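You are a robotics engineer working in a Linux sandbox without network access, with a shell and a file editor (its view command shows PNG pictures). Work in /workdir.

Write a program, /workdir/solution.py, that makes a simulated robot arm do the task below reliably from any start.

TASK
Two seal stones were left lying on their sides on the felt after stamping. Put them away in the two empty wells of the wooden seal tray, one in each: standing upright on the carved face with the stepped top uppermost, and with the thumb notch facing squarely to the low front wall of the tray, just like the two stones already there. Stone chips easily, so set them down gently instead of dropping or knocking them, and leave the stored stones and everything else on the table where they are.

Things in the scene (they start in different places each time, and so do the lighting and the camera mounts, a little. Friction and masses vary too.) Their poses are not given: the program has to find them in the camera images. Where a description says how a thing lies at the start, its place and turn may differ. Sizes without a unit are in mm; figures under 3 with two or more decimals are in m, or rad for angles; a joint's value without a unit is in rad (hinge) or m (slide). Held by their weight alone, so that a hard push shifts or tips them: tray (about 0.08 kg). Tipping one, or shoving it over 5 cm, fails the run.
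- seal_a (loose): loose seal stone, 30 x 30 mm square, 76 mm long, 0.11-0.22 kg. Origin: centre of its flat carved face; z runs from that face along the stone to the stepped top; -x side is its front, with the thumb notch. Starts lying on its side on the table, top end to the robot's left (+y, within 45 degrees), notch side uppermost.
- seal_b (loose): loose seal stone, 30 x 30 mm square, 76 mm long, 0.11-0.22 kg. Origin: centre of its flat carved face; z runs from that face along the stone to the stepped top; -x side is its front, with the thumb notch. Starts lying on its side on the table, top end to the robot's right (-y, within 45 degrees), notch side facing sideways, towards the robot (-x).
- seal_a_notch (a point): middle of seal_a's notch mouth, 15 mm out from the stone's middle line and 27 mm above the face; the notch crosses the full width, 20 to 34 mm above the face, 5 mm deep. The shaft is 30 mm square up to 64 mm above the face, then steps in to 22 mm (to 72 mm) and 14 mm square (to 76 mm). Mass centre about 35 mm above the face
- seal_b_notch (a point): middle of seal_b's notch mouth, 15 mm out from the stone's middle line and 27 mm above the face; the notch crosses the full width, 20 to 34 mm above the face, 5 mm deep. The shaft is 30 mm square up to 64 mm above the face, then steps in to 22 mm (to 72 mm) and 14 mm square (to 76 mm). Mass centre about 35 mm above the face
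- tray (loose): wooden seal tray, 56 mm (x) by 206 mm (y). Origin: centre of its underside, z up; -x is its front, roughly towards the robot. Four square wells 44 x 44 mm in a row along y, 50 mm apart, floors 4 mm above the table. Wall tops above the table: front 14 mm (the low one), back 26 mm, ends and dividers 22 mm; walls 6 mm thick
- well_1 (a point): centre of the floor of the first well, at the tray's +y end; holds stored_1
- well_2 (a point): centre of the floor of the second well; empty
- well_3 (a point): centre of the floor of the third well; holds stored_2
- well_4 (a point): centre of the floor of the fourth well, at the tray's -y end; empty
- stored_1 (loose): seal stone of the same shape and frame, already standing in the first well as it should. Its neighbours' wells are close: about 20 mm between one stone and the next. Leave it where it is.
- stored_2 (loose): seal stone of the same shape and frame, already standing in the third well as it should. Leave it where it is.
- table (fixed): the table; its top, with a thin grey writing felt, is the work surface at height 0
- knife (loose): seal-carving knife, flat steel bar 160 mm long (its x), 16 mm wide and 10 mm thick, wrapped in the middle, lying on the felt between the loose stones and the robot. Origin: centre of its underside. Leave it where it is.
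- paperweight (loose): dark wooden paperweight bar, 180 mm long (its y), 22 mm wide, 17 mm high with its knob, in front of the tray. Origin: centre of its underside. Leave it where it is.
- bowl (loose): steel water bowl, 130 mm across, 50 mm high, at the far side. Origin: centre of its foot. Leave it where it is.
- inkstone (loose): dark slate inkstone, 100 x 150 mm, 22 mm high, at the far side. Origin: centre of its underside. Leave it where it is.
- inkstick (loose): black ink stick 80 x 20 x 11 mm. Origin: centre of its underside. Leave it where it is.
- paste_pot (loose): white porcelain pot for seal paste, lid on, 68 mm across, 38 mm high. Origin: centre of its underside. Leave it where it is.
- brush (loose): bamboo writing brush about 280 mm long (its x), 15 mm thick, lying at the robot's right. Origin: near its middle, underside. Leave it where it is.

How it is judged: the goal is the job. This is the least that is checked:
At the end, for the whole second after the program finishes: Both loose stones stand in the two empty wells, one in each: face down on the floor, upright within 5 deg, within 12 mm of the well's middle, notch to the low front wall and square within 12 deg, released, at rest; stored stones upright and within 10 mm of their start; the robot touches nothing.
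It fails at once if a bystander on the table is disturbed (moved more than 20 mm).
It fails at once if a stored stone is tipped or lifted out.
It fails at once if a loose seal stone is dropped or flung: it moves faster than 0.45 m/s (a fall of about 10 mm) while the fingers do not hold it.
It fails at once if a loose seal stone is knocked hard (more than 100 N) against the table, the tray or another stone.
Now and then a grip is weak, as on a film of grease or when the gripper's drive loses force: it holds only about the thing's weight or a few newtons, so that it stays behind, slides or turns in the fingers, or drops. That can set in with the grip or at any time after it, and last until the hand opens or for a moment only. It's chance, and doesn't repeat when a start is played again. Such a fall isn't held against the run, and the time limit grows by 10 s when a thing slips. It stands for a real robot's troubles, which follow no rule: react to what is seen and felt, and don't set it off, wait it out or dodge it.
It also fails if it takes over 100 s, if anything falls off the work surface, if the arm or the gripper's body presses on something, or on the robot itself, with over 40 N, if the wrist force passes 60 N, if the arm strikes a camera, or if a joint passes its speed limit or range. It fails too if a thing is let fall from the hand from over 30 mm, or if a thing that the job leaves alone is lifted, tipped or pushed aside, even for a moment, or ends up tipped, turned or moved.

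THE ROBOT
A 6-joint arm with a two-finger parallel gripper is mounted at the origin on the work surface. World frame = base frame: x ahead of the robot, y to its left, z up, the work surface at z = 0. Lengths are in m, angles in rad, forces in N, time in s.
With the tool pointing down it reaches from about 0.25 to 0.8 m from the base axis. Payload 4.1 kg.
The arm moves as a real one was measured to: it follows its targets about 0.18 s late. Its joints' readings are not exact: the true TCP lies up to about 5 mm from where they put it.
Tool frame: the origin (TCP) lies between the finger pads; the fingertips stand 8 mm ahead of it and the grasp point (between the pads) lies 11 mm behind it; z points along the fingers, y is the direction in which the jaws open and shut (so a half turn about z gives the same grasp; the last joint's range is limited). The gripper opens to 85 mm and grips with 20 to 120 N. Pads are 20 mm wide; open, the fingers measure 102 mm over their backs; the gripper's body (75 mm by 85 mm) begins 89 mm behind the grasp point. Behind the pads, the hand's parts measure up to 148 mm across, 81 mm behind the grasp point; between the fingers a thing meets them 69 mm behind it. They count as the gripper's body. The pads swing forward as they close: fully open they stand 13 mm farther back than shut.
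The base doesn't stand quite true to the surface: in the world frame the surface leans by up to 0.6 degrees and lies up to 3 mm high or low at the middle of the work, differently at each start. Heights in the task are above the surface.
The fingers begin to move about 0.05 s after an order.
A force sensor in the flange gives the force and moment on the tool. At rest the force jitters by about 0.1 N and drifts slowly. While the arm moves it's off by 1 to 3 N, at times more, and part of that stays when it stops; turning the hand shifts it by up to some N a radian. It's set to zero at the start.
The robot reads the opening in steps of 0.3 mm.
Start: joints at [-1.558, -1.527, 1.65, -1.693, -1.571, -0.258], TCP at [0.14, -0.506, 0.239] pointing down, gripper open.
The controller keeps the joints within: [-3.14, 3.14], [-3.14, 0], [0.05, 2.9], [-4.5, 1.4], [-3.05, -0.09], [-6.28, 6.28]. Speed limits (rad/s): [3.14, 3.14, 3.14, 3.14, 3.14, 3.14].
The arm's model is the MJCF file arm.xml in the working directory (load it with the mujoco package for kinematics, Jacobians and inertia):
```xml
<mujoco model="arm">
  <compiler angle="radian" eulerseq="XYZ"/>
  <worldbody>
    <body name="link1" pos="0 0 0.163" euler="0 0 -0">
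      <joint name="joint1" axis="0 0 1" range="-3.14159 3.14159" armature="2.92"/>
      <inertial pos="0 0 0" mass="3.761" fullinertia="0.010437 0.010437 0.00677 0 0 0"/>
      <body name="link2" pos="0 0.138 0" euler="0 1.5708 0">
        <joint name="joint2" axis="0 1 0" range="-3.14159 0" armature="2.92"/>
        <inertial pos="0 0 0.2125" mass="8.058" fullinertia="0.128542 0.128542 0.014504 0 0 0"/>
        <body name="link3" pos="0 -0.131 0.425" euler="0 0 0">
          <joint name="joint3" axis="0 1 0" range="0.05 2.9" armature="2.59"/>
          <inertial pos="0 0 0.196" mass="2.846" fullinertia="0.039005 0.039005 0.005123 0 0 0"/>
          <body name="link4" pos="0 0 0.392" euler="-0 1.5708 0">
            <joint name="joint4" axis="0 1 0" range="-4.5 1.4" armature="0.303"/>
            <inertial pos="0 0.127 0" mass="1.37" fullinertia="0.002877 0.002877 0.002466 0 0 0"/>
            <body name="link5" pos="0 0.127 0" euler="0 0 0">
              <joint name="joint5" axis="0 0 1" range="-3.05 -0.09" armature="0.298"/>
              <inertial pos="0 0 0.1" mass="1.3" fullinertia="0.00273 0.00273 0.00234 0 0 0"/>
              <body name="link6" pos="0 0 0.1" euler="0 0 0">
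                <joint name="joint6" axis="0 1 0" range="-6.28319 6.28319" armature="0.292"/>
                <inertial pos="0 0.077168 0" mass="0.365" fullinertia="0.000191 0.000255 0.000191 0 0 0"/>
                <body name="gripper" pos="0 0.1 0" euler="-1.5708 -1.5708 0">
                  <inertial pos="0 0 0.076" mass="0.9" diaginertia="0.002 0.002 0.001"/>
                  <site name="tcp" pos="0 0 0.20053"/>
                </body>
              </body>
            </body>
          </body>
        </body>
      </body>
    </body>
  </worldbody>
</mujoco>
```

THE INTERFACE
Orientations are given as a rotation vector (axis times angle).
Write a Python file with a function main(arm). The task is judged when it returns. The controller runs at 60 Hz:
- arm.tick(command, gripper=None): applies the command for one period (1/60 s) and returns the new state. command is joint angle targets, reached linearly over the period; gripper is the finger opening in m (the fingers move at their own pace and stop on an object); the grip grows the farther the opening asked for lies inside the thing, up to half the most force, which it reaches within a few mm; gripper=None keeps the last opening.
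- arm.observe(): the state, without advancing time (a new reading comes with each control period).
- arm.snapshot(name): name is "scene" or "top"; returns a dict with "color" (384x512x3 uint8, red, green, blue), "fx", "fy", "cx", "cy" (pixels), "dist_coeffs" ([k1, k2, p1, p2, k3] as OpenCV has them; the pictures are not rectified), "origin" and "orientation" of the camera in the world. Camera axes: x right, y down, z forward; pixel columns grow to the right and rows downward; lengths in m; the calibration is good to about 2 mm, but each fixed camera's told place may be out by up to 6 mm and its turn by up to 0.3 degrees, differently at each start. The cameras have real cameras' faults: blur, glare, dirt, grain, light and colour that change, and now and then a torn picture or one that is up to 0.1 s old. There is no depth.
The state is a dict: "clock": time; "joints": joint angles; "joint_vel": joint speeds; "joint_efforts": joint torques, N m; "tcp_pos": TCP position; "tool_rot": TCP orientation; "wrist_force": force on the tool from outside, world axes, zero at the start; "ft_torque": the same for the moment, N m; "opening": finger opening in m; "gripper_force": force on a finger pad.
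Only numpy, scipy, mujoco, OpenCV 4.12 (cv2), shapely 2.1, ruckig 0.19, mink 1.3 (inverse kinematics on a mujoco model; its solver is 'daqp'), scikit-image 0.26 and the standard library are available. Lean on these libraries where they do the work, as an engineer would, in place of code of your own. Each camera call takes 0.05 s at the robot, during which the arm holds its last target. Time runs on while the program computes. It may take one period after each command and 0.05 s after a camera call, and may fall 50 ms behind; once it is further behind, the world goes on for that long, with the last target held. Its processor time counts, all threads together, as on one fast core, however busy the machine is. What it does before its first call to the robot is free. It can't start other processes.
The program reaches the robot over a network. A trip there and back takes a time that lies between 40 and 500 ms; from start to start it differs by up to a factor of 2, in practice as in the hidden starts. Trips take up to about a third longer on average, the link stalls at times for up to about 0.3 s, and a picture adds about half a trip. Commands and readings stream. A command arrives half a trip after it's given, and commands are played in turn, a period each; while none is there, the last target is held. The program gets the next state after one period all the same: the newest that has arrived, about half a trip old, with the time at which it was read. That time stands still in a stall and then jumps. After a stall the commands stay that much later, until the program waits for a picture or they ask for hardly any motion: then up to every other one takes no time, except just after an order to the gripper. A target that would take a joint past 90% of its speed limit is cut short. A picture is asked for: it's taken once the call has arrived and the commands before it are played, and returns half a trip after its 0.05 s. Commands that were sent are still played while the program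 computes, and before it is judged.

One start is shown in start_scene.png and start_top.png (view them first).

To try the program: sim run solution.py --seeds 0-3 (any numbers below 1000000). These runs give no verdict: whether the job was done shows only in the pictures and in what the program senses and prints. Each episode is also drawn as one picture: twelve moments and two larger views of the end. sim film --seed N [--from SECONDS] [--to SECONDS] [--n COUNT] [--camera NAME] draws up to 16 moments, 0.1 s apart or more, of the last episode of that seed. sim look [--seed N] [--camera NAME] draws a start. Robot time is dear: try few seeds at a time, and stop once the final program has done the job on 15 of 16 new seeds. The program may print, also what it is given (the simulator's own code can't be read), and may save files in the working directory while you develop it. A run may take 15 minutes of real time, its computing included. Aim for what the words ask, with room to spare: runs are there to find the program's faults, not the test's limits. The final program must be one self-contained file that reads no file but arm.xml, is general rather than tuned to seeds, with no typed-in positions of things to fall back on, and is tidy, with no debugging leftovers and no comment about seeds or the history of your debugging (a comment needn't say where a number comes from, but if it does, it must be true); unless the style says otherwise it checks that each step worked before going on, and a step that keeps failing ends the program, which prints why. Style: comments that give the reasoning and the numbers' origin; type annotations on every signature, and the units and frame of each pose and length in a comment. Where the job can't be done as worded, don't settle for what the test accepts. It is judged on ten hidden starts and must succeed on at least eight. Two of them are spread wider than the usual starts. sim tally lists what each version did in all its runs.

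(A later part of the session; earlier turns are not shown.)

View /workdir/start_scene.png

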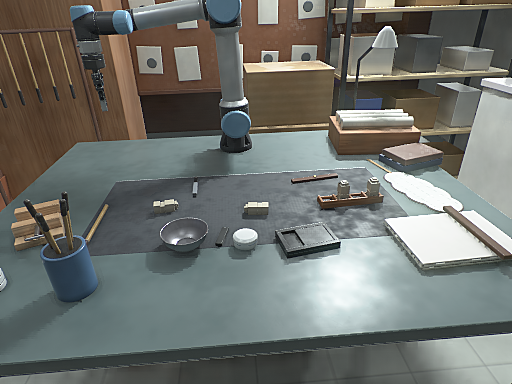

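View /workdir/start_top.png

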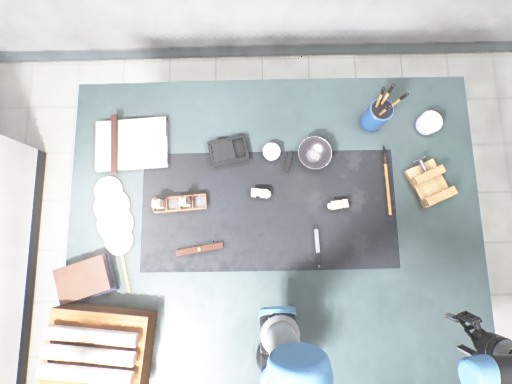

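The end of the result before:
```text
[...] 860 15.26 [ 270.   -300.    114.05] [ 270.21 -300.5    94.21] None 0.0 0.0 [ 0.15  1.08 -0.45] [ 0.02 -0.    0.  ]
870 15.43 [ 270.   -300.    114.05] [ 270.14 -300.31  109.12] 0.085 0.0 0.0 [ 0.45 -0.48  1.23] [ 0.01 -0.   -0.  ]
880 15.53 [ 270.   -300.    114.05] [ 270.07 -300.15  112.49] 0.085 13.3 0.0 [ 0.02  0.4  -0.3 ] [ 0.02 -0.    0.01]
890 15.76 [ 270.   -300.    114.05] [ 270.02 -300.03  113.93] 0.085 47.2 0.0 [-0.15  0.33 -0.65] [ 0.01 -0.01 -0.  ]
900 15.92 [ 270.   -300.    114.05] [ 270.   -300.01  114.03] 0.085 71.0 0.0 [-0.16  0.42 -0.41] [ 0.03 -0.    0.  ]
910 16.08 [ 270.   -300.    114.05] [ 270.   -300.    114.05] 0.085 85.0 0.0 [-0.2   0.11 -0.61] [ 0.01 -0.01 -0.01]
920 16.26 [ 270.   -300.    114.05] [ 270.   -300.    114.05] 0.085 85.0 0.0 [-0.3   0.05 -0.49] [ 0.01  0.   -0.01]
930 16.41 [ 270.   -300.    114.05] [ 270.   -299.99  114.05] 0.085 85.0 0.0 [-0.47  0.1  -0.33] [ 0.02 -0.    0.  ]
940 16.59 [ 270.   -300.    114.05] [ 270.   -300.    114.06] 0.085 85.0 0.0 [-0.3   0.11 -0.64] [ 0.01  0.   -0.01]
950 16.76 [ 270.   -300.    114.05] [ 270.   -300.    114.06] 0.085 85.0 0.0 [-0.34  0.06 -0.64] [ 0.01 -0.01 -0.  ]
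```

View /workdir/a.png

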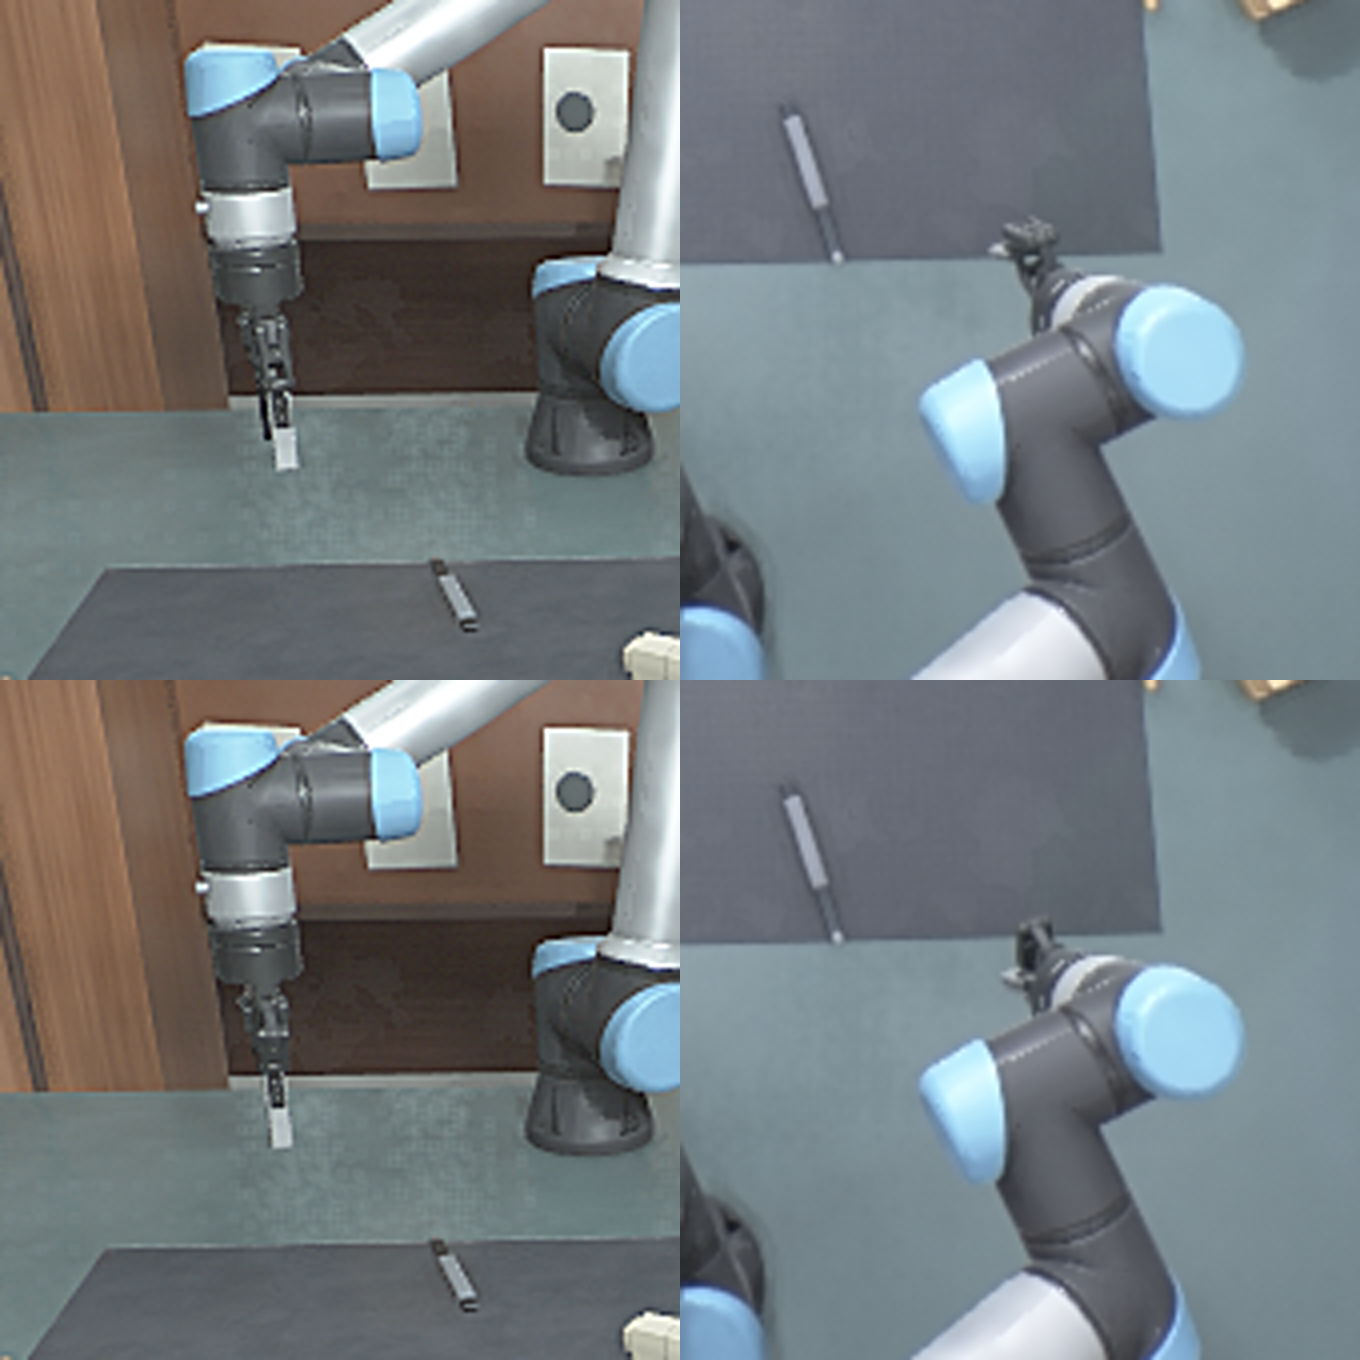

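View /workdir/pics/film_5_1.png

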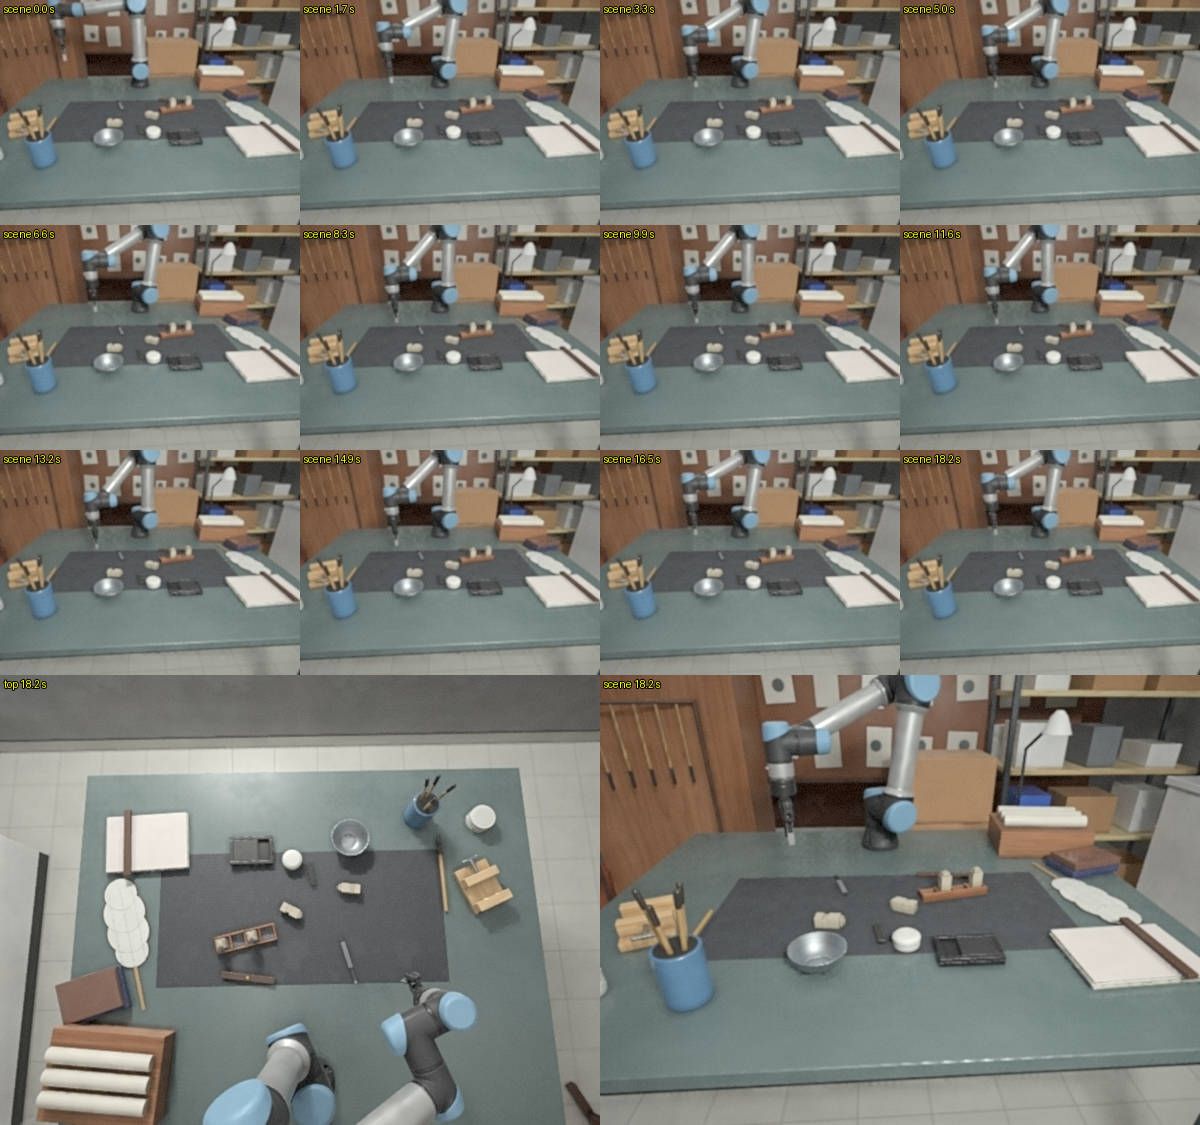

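```bash
cd /workdir; mkdir -p src; cat > src/p0_head.py <<'E'
"""Stand two seal stones upright in the empty wells of the seal tray.

A lying stone can only be gripped from above, and the wells are too close together for a
leaning hand, so each stone is moved twice:

1. It is gripped with the hand leaning towards its top, turned a quarter turn and stood on
   clear felt near the tray.
2. It is gripped again from straight above, by its front and back, and lowered into a well.

The pause between the two also calibrates the cameras against the arm. Their told places are
out by more than the 7 mm of play in a well, but here they see a stone whose place the arm knows.

Units are m, rad, N and s. A pose is a 4x4 matrix. There are two versions of the world frame,
a few mm apart: the *map* frame is the world as the top camera sees it, with the felt at z = 0,
and the *arm* frame is the world as the joint readings give it. The *hand* frame has the tool's
axes and its origin at the grasp point. The stone and tray frames are those of the task.
"""
from __future__ import annotations

from dataclasses import dataclass, field
from itertools import product
from typing import Any, Callable, Iterable, Sequence

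import cv2
import mink
import mujoco
import numpy as np
from scipy.interpolate import CubicSpline
from scipy.spatial.transform import Rotation, Slerp

Array = np.ndarray
MM = 1e-3
DEG = np.pi / 180
X, Y, Z = np.eye(3)


class Failure(Exception):
    """The job cannot go on; the message says why."""


class Setback(Exception):
    """A step did not work, but a fresh look and another try may put it right."""


# ---------------------------------------------------------------- geometry

def pose_of(position: Sequence[float] = (0, 0, 0), rotvec: Sequence[float] = (0, 0, 0)) -> Array:
    """Pose from a position (m) and a rotation vector (rad), both in the parent frame."""
    pose = np.eye(4)
    pose[:3, :3] = cv2.Rodrigues(np.asarray(rotvec, float))[0]
    pose[:3, 3] = position
    return pose


def moved(pose: Array, shift: Sequence[float], rotvec: Sequence[float] = (0, 0, 0)) -> Array:
    """`pose` turned about its own origin and shifted (m), both along its parent frame's axes."""
    result = pose_of(rotvec=rotvec) @ pose
    result[:3, 3] = pose[:3, 3] + shift
    return result


def apply(pose: Array, points: Array) -> Array:
    """Points (m) taken from the frame of `pose` into its parent frame."""
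    return np.asarray(points) @ pose[:3, :3].T + pose[:3, 3]


def angle_between(a: Array, b: Array) -> float:
    """Angle (rad) between two unit vectors of one frame."""
    return float(np.arccos(np.clip(a @ b, -1, 1)))


def heading(direction: Array) -> float:
    """Angle (rad) of a direction about z, from the x axis of its frame."""
    return float(np.arctan2(direction[1], direction[0]))


def boxes(*rows: Sequence[float]) -> Array:
    """Rows of (x0, x1, y0, y1, z0, z1 in mm, material) as the same rows in m."""
    return np.array(rows, float) * ([MM] * 6 + [1])


# Shapes are unions of boxes, sized from the task. Each material gets its own colours in a fit.
STONE_SKIN, WOOD, WELL_FLOOR, NEIGHBOUR, PAD, LINK = range(6)
STONE = boxes((-15, 15, -15, 15, 0, 20, STONE_SKIN), (-10, 15, -15, 15, 20, 34, STONE_SKIN),
              (-15, 15, -15, 15, 34, 64, STONE_SKIN), (-11, 11, -11, 11, 64, 72, STONE_SKIN),
              (-7, 7, -7, 7, 72, 76, STONE_SKIN))
OTHER_STONE = np.c_[STONE[:, :6], np.full(len(STONE), NEIGHBOUR)]
TRAY = boxes((-28, -22, -103, 103, 0, 14, WOOD), (22, 28, -103, 103, 0, 26, WOOD),
             *[(-28, 28, y - 3, y + 3, 0, 22, WOOD) for y in (-100, -50, 0, 50, 100)],
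             (-22, 22, -97, 97, 0, 4, WELL_FLOOR))
WELLS = {n: pose_of((0, (125 - 50 * n) * MM, 4 * MM)) for n in (1, 2, 3, 4)}  # tray frame
STORED_WELLS, EMPTY_WELLS = (1, 3), (2, 4)
STONE_WIDTH = 30 * MM
STONE_MIDDLE = np.array([0, 0, 35 * MM])  # mass centre, stone frame

Body = tuple[Array, Array]  # a pose (map frame) and the boxes (body frame) that make it up


def lying(middle: Array, direction: float, roll: int) -> Array:
    """Pose of a stone on its side, its mass centre over `middle` (m) and its top towards
    `direction` (rad). The notch is up for roll 0; each step turns it a quarter turn."""
    turn = (pose_of((middle[0], middle[1], STONE_WIDTH / 2), direction * Z)
            @ pose_of(rotvec=90 * DEG * Y) @ pose_of(rotvec=roll * 90 * DEG * Z))
    return turn @ pose_of(-STONE_MIDDLE)


def standing(place: Array, yaw: float) -> Array:
    """Pose of a stone upright on the felt at `place` (m), turned by `yaw` (rad)."""
    return pose_of((place[0], place[1], 0), yaw * Z)


def is_upright(stone: Array) -> bool:
    """Whether a stone's pose is nearer standing than lying."""
    return bool(stone[2, 2] > 0.7)


def loaded_tray(tray: Array, wells: Iterable[int]) -> list[Body]:
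    """The tray at the pose `tray` (map frame) with a stone in each of `wells`."""
    return [(tray, TRAY)] + [(tray @ WELLS[n], OTHER_STONE) for n in wells]


E
cat > src/p1_vision.py <<'E'
# ---------------------------------------------------------------- pictures

# Plan grid (map frame) over all of the table that the arm can work on.
CELL = 2.5 * MM
GRID_X, GRID_Y = np.meshgrid(np.arange(0.20, 0.86, CELL), np.arange(-0.60, 0.66, CELL),
                             indexing="ij")
GRID_ORIGIN = np.array([GRID_X[0, 0], GRID_Y[0, 0]])

# Nine rays a pixel, no two in one row or column, so that edges move in ninths of a pixel.
SUBPIXELS = np.array([(i + 0.5, (4 * i + 2) % 9 + 0.5) for i in range(9)]) / 9 - 0.5
# Red, green, blue to brightness, yellowness and redness. Hue is what shows a shaded stone.
TO_FEATURES = np.array([[0.3, 0.5, 0.2], [0.6, 0.6, -1.2], [1.0, -1.0, 0.0]], np.float32).T


class View:
    """One camera's picture, as the difference from the felt around each pixel."""

    def __init__(self, shots: Sequence[dict[str, Any]], shift: Array) -> None:
        """`shots` are snapshots of a still scene; `shift` (m) corrects the camera's told place."""
        told = shots[0]
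        self.pose = pose_of(told["origin"] + shift, told["orientation"])  # map frame
        self.matrix = np.array([[told["fx"], 0, told["cx"]], [0, told["fy"], told["cy"]], [0, 0, 1]])
        self.distortion = np.asarray(told["dist_coeffs"], float)
        # The median of three frames drops a torn one; their exposures are levelled first.
        frames = np.array([shot["color"] for shot in shots], np.float32)
        levels = frames.mean(axis=(1, 2, 3), keepdims=True)
        frames *= np.median(levels) / levels
        colour = frames.mean(0) if len(frames) < 3 else frames.sum(0) - frames.max(0) - frames.min(0)
        # A median 50 px wide is twice the size of any thing of interest, so it shows the ground.
        small = cv2.resize(colour.clip(0, 255).astype(np.uint8), None, fx=0.5, fy=0.5,
                           interpolation=cv2.INTER_AREA)
        ground = cv2.resize(cv2.medianBlur(small, 25), colour.shape[1::-1]).astype(np.float32)
        self.signed = (colour - ground) @ TO_FEATURES
        self.features = self.signed.copy()
        self.features[..., 0] = np.maximum(self.signed[..., 0], 0.25 * self.signed[..., 0])  # shadows
        # Glare squeezes all contrast into what is left below white.
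        self.headroom = np.clip((260 - ground.mean(2)) / 160, 0.03, 1)

    def project(self, points: Array) -> Array:
        """Pixel positions of points (m, map frame)."""
        local = apply(np.linalg.inv(self.pose), np.reshape(points, (-1, 3)))
        return cv2.projectPoints(local, np.zeros(3), np.zeros(3), self.matrix, self.distortion)[0][:, 0]

    def plan(self, image: Array, height: float) -> Array:
        """`image` redrawn on the plan grid, as if all in it lay at `height` (m, map frame)."""
        # With the grid as the "rectified picture" of a plane, OpenCV builds the warp itself.
        plane = np.array([[0, CELL, GRID_ORIGIN[0]], [CELL, 0, GRID_ORIGIN[1]], [0, 0, height]])
        plane[:, 2] -= self.pose[:3, 3]
        maps = cv2.initUndistortRectifyMap(self.matrix, self.distortion,
                                           np.linalg.inv(self.pose[:3, :3].T @ plane), np.eye(3),
                                           GRID_X.shape[::-1], cv2.CV_32FC1)
        return cv2.remap(image, *maps, cv2.INTER_LINEAR)


def cast(eye: Array, rays: Array, bodies: Sequence[Body],
         behind: tuple[Array, Array] | None = None) -> tuple[Array, Array]:
    """Depth and surface label (0 for none) that each ray (3 x n, map frame) from `eye` (m) meets.

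    A label stands for a material and the axis its face is normal to. `behind` is an earlier
    result to draw over."""
    depth = np.full(rays.shape[1], np.inf, np.float32) if behind is None else behind[0].copy()
    label = np.zeros(rays.shape[1], np.intp) if behind is None else behind[1].copy()
    for pose, shape in bodies:
        start = (eye - pose[:3, 3]) @ pose[:3, :3]
        slowness = 1 / (pose[:3, :3].T.astype(np.float32) @ rays + np.float32(1e-12))
        for box in shape:
            planes = (box[:6].reshape(3, 2) - start[:, None]).astype(np.float32)
            a, b = planes[:, :1] * slowness, planes[:, 1:] * slowness
            entries = np.minimum(a, b)
            entry = entries.max(0)
            hit = np.flatnonzero(entry < np.minimum(np.maximum(a, b).min(0), depth))
            depth[hit] = entry[hit]
            label[hit] = 1 + 3 * int(box[6]) + entries[:, hit].argmax(0)
    return depth, label


def corners(bodies: Sequence[Body]) -> Array:
    """All box corners (m, map frame) of the bodies."""
    return np.vstack([apply(pose, list(product(*box[:6].reshape(3, 2))))
                      for pose, shape in bodies for box in shape])


class Patch:
    """The part of a view around some bodies, to be compared with drawings of them."""

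    LABELS = 1 + 3 * (LINK + 1)

    def __init__(self, view: View, bodies: Sequence[Body], fixed: Sequence[Body], margin: int) -> None:
        """`fixed` bodies stay put and may hide the others; `margin` is in pixels."""
        outline = view.project(corners(bodies))
        size = np.array(view.headroom.shape[::-1])
        low = np.clip(outline.min(0) - margin, 0, size - 2).astype(int)
        high = np.clip(outline.max(0) + margin + 1, low + 2, size).astype(int)
        window = np.s_[low[1]:high[1], low[0]:high[0]]
        self.features, self.headroom = view.features[window], view.headroom[window]
        self.eye = view.pose[:3, 3]
        pixels = np.mgrid[window][::-1].reshape(2, -1).T
        # Distortion hardly changes within a pixel, so only the pixel centres are undistorted.
        centres = cv2.undistortPoints(pixels[:, None].astype(float), view.matrix, view.distortion)
        flat = (centres + SUBPIXELS / view.matrix[0, 0]).reshape(-1, 2)
        self.rays = np.ascontiguousarray(view.pose[:3, :3] @ np.c_[flat, np.ones(len(flat))].T, np.float32)
        self.bins = np.repeat(np.arange(len(pixels)), len(SUBPIXELS)) * self.LABELS
        self.fixed = cast(self.eye, self.rays, fixed)

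    def cover(self, bodies: Sequence[Body], blur: float) -> Array:
        """The share of each pixel that each surface covers, blurred by `blur` pixels."""
        label = cast(self.eye, self.rays, bodies, self.fixed)[1]
        counts = np.bincount(self.bins + label, minlength=self.headroom.size * self.LABELS)
        shares = counts.reshape(*self.headroom.shape, -1)[..., 1:].astype(np.float32) / len(SUBPIXELS)
        shares = cv2.GaussianBlur(shares, (0, 0), blur) * self.headroom[..., None]
        return shares.reshape(self.headroom.size, -1)

    def compare(self, bodies: Sequence[Body], blur: float) -> tuple[Array, Array, Array, Array]:
        """Cover, best colour per surface, residual per pixel and outlier weight per pixel.

        The lighting is unknown, so each surface takes the colour that suits the picture best."""
        cover = self.cover(bodies, blur)
        seen = self.features
        if blur > LENS_BLUR:
            seen = cv2.GaussianBlur(seen, (0, 0), np.sqrt(blur ** 2 - LENS_BLUR ** 2))
        seen = seen.reshape(-1, 3)
        weight = np.ones(len(seen), np.float32)
        for _ in range(2):
            weighted = cover.T * weight
            colours = np.linalg.solve(weighted @ cover + 0.02 * np.eye(cover.shape[1]), weighted @ seen)
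            residual = seen - cover @ colours
            weight = 1 / (1 + (residual ** 2).sum(1) / OUTLIER ** 2)
        return cover, colours, residual, weight

    def misfit(self, bodies: Sequence[Body]) -> float:
        """Robust (Cauchy) cost of explaining the patch with the bodies."""
        return float(-np.log(self.compare(bodies, LENS_BLUR)[3]).sum())


LENS_BLUR = 0.55  # px; an edge in the pictures is about two pixels wide
OUTLIER = 45.0  # grey levels; above the worst grain and below the contrast of a lit stone


@dataclass
class Fit:
    """The outcome of `fit`."""

    values: Array  # the parameters
    sigma: Array  # their standard deviations
    slack: Array  # m, map frame: the shift of the scene camera that makes it agree
    explained: Array  # per view, the share of the patch's misfit that the bodies account for
    misfit: float


def fit(views: Sequence[View], build: Callable[[Array], list[Body]], steps: Sequence[float],
        priors: Sequence[float], slack: float, fixed: Sequence[Body] = (),
        blurs: Sequence[float] = (1.6, 1.6, 1.0, LENS_BLUR, LENS_BLUR, LENS_BLUR),
        start: Array | None = None) -> Fit:
    """Find the parameters for which the bodies of `build` look like the pictures.

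    Gauss-Newton from blurred to sharp, with differences of size `steps` and zero-mean `priors`
    (standard deviations). The last view, the scene camera, may disagree by about `slack` (m)
    sideways and by twice that in depth, which it sees at a slant of about 30 degrees."""
    count = len(steps)
    steps = np.r_[steps, 2.5 * MM, 1.5 * MM]
    stiffness = np.r_[priors, 2 * slack, slack] ** -2.0
    values = np.zeros(count + 2)
    values[:count] = 0 if start is None else start
    patches = [Patch(view, build(values[:count]), fixed, 5) for view in views]

    def bodies(at: Array, patch: Patch) -> list[Body]:
        """The bodies as the camera of `patch` is to see them."""
        shift = -np.r_[at[count:], 0] * (patch is patches[-1])
        return [(moved(pose, shift), shape) for pose, shape in build(at[:count])]

    for blur in blurs:
        normal, gradient = np.diag(stiffness), -stiffness * values
        for patch in patches:
            cover, colours, residual, weight = patch.compare(bodies(values, patch), blur)
            free = len(values) if patch is patches[-1] else count
            slopes = np.array([(patch.cover(bodies(values + d, patch), blur)
                                - patch.cover(bodies(values - d, patch), blur)) @ colours / (2 * d.sum())
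                               for d in np.diag(steps)[:free]])
            # Neighbouring pixels err together, so some ten of them count as one measurement.
            trust = weight / (10 * (np.average(residual ** 2, 0, weight).mean() + 4))
            weighted = (slopes * trust[:, None]).reshape(free, -1)
            normal[:free, :free] += weighted @ slopes.reshape(free, -1).T
            gradient[:free] += weighted @ residual.ravel()
        values += np.clip(1.3 * np.linalg.solve(normal, gradient), -3 * steps, 3 * steps)
    misfits = np.array([patch.misfit(bodies(values, patch)) for patch in patches])
    empty = np.array([patch.misfit([]) for patch in patches])
    return Fit(values[:count], np.sqrt(np.diag(np.linalg.inv(normal)))[:count],
               np.r_[values[count:], 0], 1 - misfits / (empty + 1e-6), float((misfits - empty).sum()))


def fit_flat(views: Sequence[View], pose: Array, build: Callable[[Array], list[Body]], slack: float,
             fixed: Sequence[Body] = (), turn_step: float = 3 * DEG) -> tuple[Array, Fit]:
    """Refine the pose (map frame) of a thing that can only slide and turn on the table."""
    def place(v: Array) -> Array:
        """The pose slid by v[:2] (m) and turned by v[2] (rad)."""
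        return moved(pose, (v[0], v[1], 0), v[2] * Z)

    result = fit(views, lambda v: build(place(v)), (1.5 * MM, 1.5 * MM, turn_step),
                 (0.02, 0.02, 0.5), slack, fixed)
    return place(result.values), result


def match(view: View, image: Array, height: float, drawings: Sequence[list[Body]], centre: Array,
          radius: float, tones: dict[int, float]) -> Array:
    """Correlation of `image` with each drawing at every cell of the plan grid.

    The drawings stand at `centre` (m, map frame) and reach `radius` (m) from it; `height` (m) is
    that of their main faces, and `tones` tells how strongly each material shows in `image`."""
    plan = view.plan(image, height)
    half = int(radius / CELL)
    plan = cv2.copyMakeBorder(cv2.GaussianBlur(plan, (0, 0), 1), *[half] * 4, cv2.BORDER_CONSTANT)
    offsets = np.mgrid[-half:half + 1, -half:half + 1].reshape(2, -1) * CELL
    rays = (np.vstack([offsets, np.zeros(offsets.shape[1])])
            + (np.r_[centre[:2], height] - view.pose[:3, 3])[:, None]).astype(np.float32)
    tone = np.r_[0, np.repeat([tones.get(m, 0) for m in range(LINK + 1)], 3)].astype(np.float32)
    scores = []
    for bodies in drawings:
        drawing = tone[cast(view.pose[:3, 3], rays, bodies)[1]].reshape(2 * half + 1, -1)
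        # Only a rim of four cells around the drawing counts, so that neighbours do not spoil it.
        rim = cv2.dilate((drawing != 0).astype(np.float32), np.ones((9, 9), np.uint8))
        drawing = cv2.GaussianBlur(drawing, (0, 0), 1.2)
        drawing = (drawing - np.average(drawing, weights=rim)) * rim
        product_sum, total, squares = (cv2.matchTemplate(a, b, cv2.TM_CCORR) for a, b in
                                       ((plan, drawing), (plan, rim), (plan * plan, rim)))
        # A floor of five grey levels keeps faint stains from scoring.
        spread = np.maximum(squares - total ** 2 / rim.sum(), 0) + 25 * rim.sum()
        scores.append(product_sum / np.sqrt(spread * (drawing ** 2).sum()))
    return np.array(scores)


def find_tray(views: Sequence[View]) -> tuple[Array, Fit]:
    """Pose (map frame) of the tray, searched for by its reddish walls in both views."""
    yaws = np.arange(-45, 46, 6) * DEG  # its front is "roughly towards the robot"
    centre = np.array([GRID_X.mean(), GRID_Y.max() / 2, 0])  # only sets the perspective
    drawings = [loaded_tray(pose_of(centre, yaw * Z), STORED_WELLS) for yaw in yaws]
    score = sum(match(view, (view.features[..., 2] + 0.3 * view.features[..., 1]) / view.headroom,
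                      18 * MM, drawings, centre, 0.12, {WOOD: 1, NEIGHBOUR: 0.3}) for view in views)
    turn, *cell = np.unravel_index(score.argmax(), score.shape)
    guess = standing(GRID_ORIGIN + np.array(cell) * CELL, yaws[turn])
    return fit_tray(views, guess, STORED_WELLS, 8 * MM)


def fit_tray(views: Sequence[View], guess: Array, full: Sequence[int], slack: float) -> tuple[Array, Fit]:
    """Refine the pose (map frame) of the tray, which has stones in the wells `full`."""
    return fit_flat(views, guess, lambda pose: loaded_tray(pose, full), slack, turn_step=1 * DEG)


def fit_stone(views: Sequence[View], guess: Array, slack: float,
              fixed: Sequence[Body] = ()) -> tuple[Array, Fit]:
    """Refine the pose (map frame) of a resting stone."""
    middle, result = fit_flat(views, guess @ pose_of(STONE_MIDDLE),
                              lambda pose: [(pose @ pose_of(-STONE_MIDDLE), STONE)], slack, fixed)
    return middle @ pose_of(-STONE_MIDDLE), result


def stone_spots(top: View, tray: Array, count: int) -> list[tuple[Array, float]]:
    """The `count` likeliest places (m, map frame) and axis headings (rad) of stones off the tray."""
    headings = np.arange(0, 180, 15) * DEG
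    centre = np.r_[top.pose[:2, 3], 0]
    drawings = [[(lying(centre, direction, 0), STONE)] for direction in headings]
    drawings.append([(standing(centre, 0), STONE)])
    pale = (top.features[..., 0] + top.features[..., 1] - np.abs(top.features[..., 2])) / top.headroom
    scores = match(top, pale, STONE_WIDTH, drawings, centre, 55 * MM, {STONE_SKIN: 1})
    best = scores.max(0)
    local = (np.dstack([GRID_X, GRID_Y]) - tray[:2, 3]) @ tray[:2, :2]
    best[(np.abs(local) < (38 * MM, 113 * MM)).all(2)] = -1
    spots = []
    for _ in range(count):
        cell = np.unravel_index(best.argmax(), best.shape)
        place = np.array([GRID_X[cell], GRID_Y[cell]])
        spots.append((place, float(headings[scores[:-1, cell[0], cell[1]].argmax()]), best[cell]))
        best[np.hypot(GRID_X - place[0], GRID_Y - place[1]) < 35 * MM] = -1
    return spots


E
cat > t1.py <<'E'
import pickle,glob,time,sys
exec(open('src/p0_head.py').read()+open('src/p1_vision.py').read())
cv2.setNumThreads(1)
np.set_printoptions(precision=2,suppress=True,linewidth=200)
for f in sorted(glob.glob('data/g*.pkl')):
    d=pickle.load(open(f,'rb')); t=time.process_time()
    views=[View(d[n][:3],np.zeros(3)) for n in('top','scene')]; t1=time.process_time()
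    tray,r=find_tray(views); t2=time.process_time()
    print(f,'tray',tray[:2,3]*1e3,heading(tray[:,0])/DEG,r.values/[MM,MM,DEG],r.sigma/[MM,MM,DEG],r.slack*1e3,r.explained,round(t1-t,2),round(t2-t1,2))
    views[1].pose[:3,3]+=r.slack
    sp=stone_spots(views[0],tray,5); print([(s[0],round(s[1]/DEG),round(float(s[2]),2)) for s in sp],time.process_time()-t2)
    for p,h,_ in sp[:2]:
        t=time.process_time()
        for hh in (h,h+np.pi):
          for roll in range(4):
            s,r=fit_stone(views,lying(p,hh,roll),4*MM)
            print('  ',round(heading(s[:,2])/DEG,1),roll,apply(s,STONE_MIDDLE)*1e3,r.sigma/[MM,MM,DEG],r.slack*1e3,r.explained,round(r.misfit,1))
        print(time.process_time()-t)
E
OMP_NUM_THREADS=1 OPENBLAS_NUM_THREADS=1 python t1.py
```

```text
data/g3890253.pkl tray [405.76 293.08] -14.306762699066452 [0.76 0.58 0.69] [0.13 0.17 0.11] [ 4.46 -0.41  0.  ] [0.66 0.38] 0.07 1.09
[(array([0.64, 0.03]), 60, 0.93), (array([ 0.44, -0.38]), 60, 0.93), (array([ 0.77, -0.2 ]), 15, 0.9), (array([ 0.84, -0.59]), 30, 0.89), (array([0.84, 0.43]), 15, 0.78)] 0.13125551400000002
   67.2 0 [641.6   30.44  15.  ] [0.17 0.23 0.32] [-2.39 -1.66  0.  ] [0.9  0.76] -554.3
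   67.6 1 [642.19  30.94  15.  ] [0.18 0.24 0.37] [-1.93 -0.85  0.  ] [0.89 0.69] -528.4
   67.4 2 [641.77  31.09  15.  ] [0.18 0.24 0.37] [-2.46 -0.64  0.  ] [0.89 0.71] -535.1
   67.4 3 [641.75  31.07  15.  ] [0.18 0.24 0.35] [-2.41 -0.74  0.  ] [0.89 0.73] -540.7
   -113.0 0 [643.21  34.2   15.  ] [0.24 0.31 0.47] [-0.76  1.71  0.  ] [0.83 0.56] -461.9
   -112.2 1 [643.02  34.08  15.  ] [0.25 0.35 0.5 ] [-1.64  0.87  0.  ] [0.81 0.61] -472.8
   -112.5 2 [642.75  33.67  15.  ] [0.25 0.35 0.51] [-2.13  0.5   0.  ] [0.82 0.62] -481.1
   -113.5 3 [643.41  33.79  15.  ] [0.26 0.33 0.52] [-1.4  2.1  0. ] [0.8 0.6] -467.8
0.8863805939999998
   52.7 0 [ 440.14 -381.27   15.  ] [0.25 0.31 0.51] [-17.19 -11.32   0.  ] [0.83 0.64] -415.9
   53.4 1 [ 440.74 -380.87   15.  ] [0.25 0.31 0.52] [-17.05 -10.62   0.  ] [0.82 0.61] -406.7
   52.9 2 [ 440.34 -380.62   15.  ] [0.25 0.3  0.52] [-16.73 -10.09   0.  ] [0.84 0.65] -421.8
   52.5 3 [ 439.91 -381.05   15.  ] [0.26 0.33 0.52] [-17.84 -11.14   0.  ] [0.82 0.65] -415.4
   -127.1 0 [ 440.73 -380.43   15.  ] [0.22 0.25 0.44] [-13.28  -6.42   0.  ] [0.89 0.69] -446.4
   -126.7 1 [ 440.58 -380.16   15.  ] [0.2  0.24 0.41] [-13.65  -6.06   0.  ] [0.9 0.7] -453.9
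   -126.9 2 [ 440.51 -380.31   15.  ] [0.22 0.25 0.44] [-13.74  -6.25   0.  ] [0.89 0.69] -446.6
   -127.7 3 [ 441.02 -380.47   15.  ] [0.23 0.27 0.48] [-14.52  -7.48   0.  ] [0.87 0.66] -432.3
0.8161614900000003
data/g3898525.pkl tray [453.16 218.25] 12.795340087336118 [-1.84 -1.75 -2.2 ] [0.12 0.14 0.11] [-7.9  10.43  0.  ] [0.73 0.68] 0.04 0.95
[(array([0.54, 0.06]), 60, 0.96), (array([ 0.62, -0.14]), 75, 0.94), (array([ 0.64, -0.57]), 105, 0.83), (array([ 0.55, -0.59]), 135, 0.79), (array([ 0.76, -0.16]), 75, 0.78)] 0.12598547800000048
   60.4 0 [541.98  63.21  15.  ] [0.22 0.3  0.49] [-5.17 -2.1   0.  ] [0.81 0.73] -630.5
   61.0 1 [542.37  63.21  15.  ] [0.24 0.31 0.53] [-6.47 -2.22  0.  ] [0.79 0.75] -631.7
   60.6 2 [541.84  63.06  15.  ] [0.22 0.3  0.49] [-7.38 -2.8   0.  ] [0.82 0.75] -643.3
   60.5 3 [542.23  63.28  15.  ] [0.24 0.31 0.54] [-5.6  -2.59  0.  ] [0.78 0.74] -628.7
   -118.6 0 [543.22  65.08  15.  ] [0.17 0.2  0.39] [-4.14 -0.82  0.  ] [0.87 0.81] -689.8
   -118.2 1 [543.16  65.2   15.  ] [0.16 0.2  0.37] [-4.75 -0.76  0.  ] [0.9  0.82] -700.0
   -118.9 2 [543.    65.04  15.  ] [0.16 0.2  0.37] [-5.58 -0.78  0.  ] [0.88 0.81] -690.1
   -119.0 3 [543.5   65.21  15.  ] [0.19 0.24 0.41] [-5.03 -0.55  0.  ] [0.85 0.81] -684.3
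0.7846329909999996
   83.3 0 [ 615.45 -136.14   15.  ] [0.13 0.21 0.35] [-6.75 -2.1   0.  ] [0.91 0.78] -839.2
   83.2 1 [ 615.65 -136.41   15.  ] [0.15 0.23 0.38] [-6.99 -2.22  0.  ] [0.89 0.75] -812.0
   83.0 2 [ 615.19 -136.24   15.  ] [0.13 0.22 0.36] [-7.54 -2.22  0.  ] [0.91 0.75] -815.3
   82.7 3 [ 615.22 -136.42   15.  ] [0.15 0.22 0.38] [-6.97 -2.44  0.  ] [0.89 0.77] -821.0
   -98.0 0 [ 615.59 -134.64   15.  ] [0.18 0.32 0.5 ] [-5.47 -0.11  0.  ] [0.83 0.67] -737.2
   -97.2 1 [ 615.5  -134.82   15.  ] [0.19 0.33 0.53] [-5.74 -0.59  0.  ] [0.81 0.68] -736.7
   -97.9 2 [ 615.42 -134.34   15.  ] [0.17 0.32 0.48] [-6.98  0.17  0.  ] [0.84 0.68] -746.9
   -97.8 3 [ 615.58 -134.74   15.  ] [0.19 0.32 0.51] [-6.87 -0.42  0.  ] [0.81 0.69] -739.1
0.7885864319999998
data/g3920683.pkl tray [545.98 312.5 ] 1.91272902009476 [-1.52 -0.   -1.09] [0.13 0.15 0.11] [-8.4   0.68  0.  ] [0.81 0.51] 0.04 0.87
[(array([ 0.45, -0.33]), 105, 0.96), (array([0.44, 0.06]), 60, 0.95), (array([ 0.74, -0.23]), 120, 0.88), (array([ 0.84, -0.59]), 15, 0.81), (array([0.73, 0.64]), 0, 0.8)] 0.11770131900000003
   101.9 0 [ 450.9  -326.18   15.  ] [0.14 0.23 0.34] [-6.42 -8.31  0.  ] [0.93 0.77] -493.9
   102.4 1 [ 451.01 -326.78   15.  ] [0.14 0.23 0.34] [-6.32 -8.91  0.  ] [0.92 0.72] -477.5
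   102.3 2 [ 450.97 -326.66   15.  ] [0.14 0.24 0.35] [-6.59 -8.75  0.  ] [0.93 0.73] -480.7
   102.0 3 [ 450.87 -326.61   15.  ] [0.14 0.23 0.35] [-6.42 -8.59  0.  ] [0.92 0.74] -483.6
   -77.8 0 [ 450.75 -325.34   15.  ] [0.18 0.34 0.41] [-5.33 -7.53  0.  ] [0.88 0.61] -431.4
   -77.9 1 [ 450.7  -325.51   15.  ] [0.19 0.36 0.38] [-6.45 -7.72  0.  ] [0.86 0.64] -436.6
   -77.8 2 [ 450.7  -325.22   15.  ] [0.17 0.34 0.38] [-7.07 -7.6   0.  ] [0.88 0.66] -445.8
   -78.4 3 [ 450.82 -325.48   15.  ] [0.19 0.34 0.41] [-7.12 -7.8   0.  ] [0.87 0.64] -438.8
0.7483315050000003
   59.6 0 [434.08  63.8   15.  ] [0.19 0.26 0.44] [-5.18 -3.81  0.  ] [0.84 0.53] -397.2
   60.3 1 [434.34  63.91  15.  ] [0.22 0.28 0.48] [-6.74 -3.91  0.  ] [0.82 0.57] -401.1
   60.2 2 [433.99  63.83  15.  ] [0.21 0.28 0.47] [-6.28 -3.51  0.  ] [0.84 0.58] -410.9
   60.0 3 [433.96  63.9   15.  ] [0.23 0.27 0.48] [-5.89 -3.55  0.  ] [0.82 0.57] -402.0
   -120.0 0 [435.33  65.99  15.  ] [0.15 0.19 0.33] [-3.64 -1.35  0.  ] [0.91 0.69] -459.3
   -119.5 1 [434.99  65.99  15.  ] [0.13 0.17 0.29] [-4.38 -1.22  0.  ] [0.93 0.73] -478.8
   -119.9 2 [435.23  66.05  15.  ] [0.15 0.2  0.33] [-4.54 -1.13  0.  ] [0.91 0.73] -469.0
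   -120.0 3 [435.5   66.23  15.  ] [0.16 0.21 0.34] [-4.69 -1.01  0.  ] [0.89 0.69] -455.5
0.7659628099999995
data/g3974622.pkl tray [551.96 237.35] -17.015292924827374 [16.96 -0.15 -2.02] [0.39 0.44 0.21] [15.29  1.99  0.  ] [0.36 0.29] 0.03 0.94
[(array([0.48, 0.02]), 45, 0.97), (array([ 0.46, -0.32]), 60, 0.95), (array([ 0.81, -0.19]), 30, 0.9), (array([ 0.84, -0.59]), 30, 0.87), (array([0.73, 0.65]), 0, 0.79)] 0.11891518499999876
   42.6 0 [475.09  19.49  15.  ] [0.22 0.2  0.44] [11.21 -2.37  0.  ] [0.89 0.46] -428.0
   43.0 1 [475.6   19.32  15.  ] [0.21 0.21 0.44] [11.62 -2.46  0.  ] [0.87 0.42] -409.3
   42.5 2 [475.2   19.66  15.  ] [0.22 0.22 0.44] [10.84 -2.18  0.  ] [0.88 0.42] -412.7
   42.1 3 [475.24  19.92  15.  ] [0.22 0.21 0.43] [11.26 -1.87  0.  ] [0.87 0.43] -411.6
   -136.8 0 [477.62  21.99  15.  ] [0.26 0.27 0.53] [17.66  2.6   0.  ] [0.82 0.35] -369.8
   -137.1 1 [477.07  21.5   15.  ] [0.28 0.29 0.56] [15.91  1.81  0.  ] [0.8  0.38] -370.4
   -137.3 2 [476.88  21.37  15.  ] [0.28 0.28 0.56] [15.23  1.76  0.  ] [0.82 0.38] -378.5
   -137.4 3 [477.28  21.3   15.  ] [0.28 0.28 0.55] [15.33  1.95  0.  ] [0.8  0.37] -367.5
1.0377812199999994
   58.3 0 [ 454.58 -321.82   15.  ] [0.21 0.26 0.47] [ 4.76 -1.77  0.  ] [0.87 0.48] -449.2
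   58.8 1 [ 455.06 -321.6    15.  ] [0.22 0.28 0.49] [ 4.09 -1.62  0.  ] [0.86 0.47] -441.1
   58.2 2 [ 454.71 -321.16   15.  ] [0.2  0.26 0.47] [ 4.5  -0.84  0.  ] [0.88 0.49] -455.9
   58.2 3 [ 454.35 -321.78   15.  ] [0.21 0.28 0.49] [ 4.45 -1.52  0.  ] [0.86 0.49] -449.3
   -122.2 0 [ 455.49 -320.09   15.  ] [0.15 0.19 0.36] [7.92 3.42 0.  ] [0.94 0.52] -484.3
   -121.7 1 [ 455.3  -319.95   15.  ] [0.13 0.18 0.32] [7.24 3.5  0.  ] [0.95 0.53] -492.2
   -121.9 2 [ 455.36 -319.98   15.  ] [0.15 0.19 0.36] [7.15 3.52 0.  ] [0.94 0.52] -487.0
   -122.4 3 [ 455.66 -320.31   15.  ] [0.16 0.2  0.38] [6.97 2.84 0.  ] [0.92 0.5 ] -472.6
1.193671287999999
```

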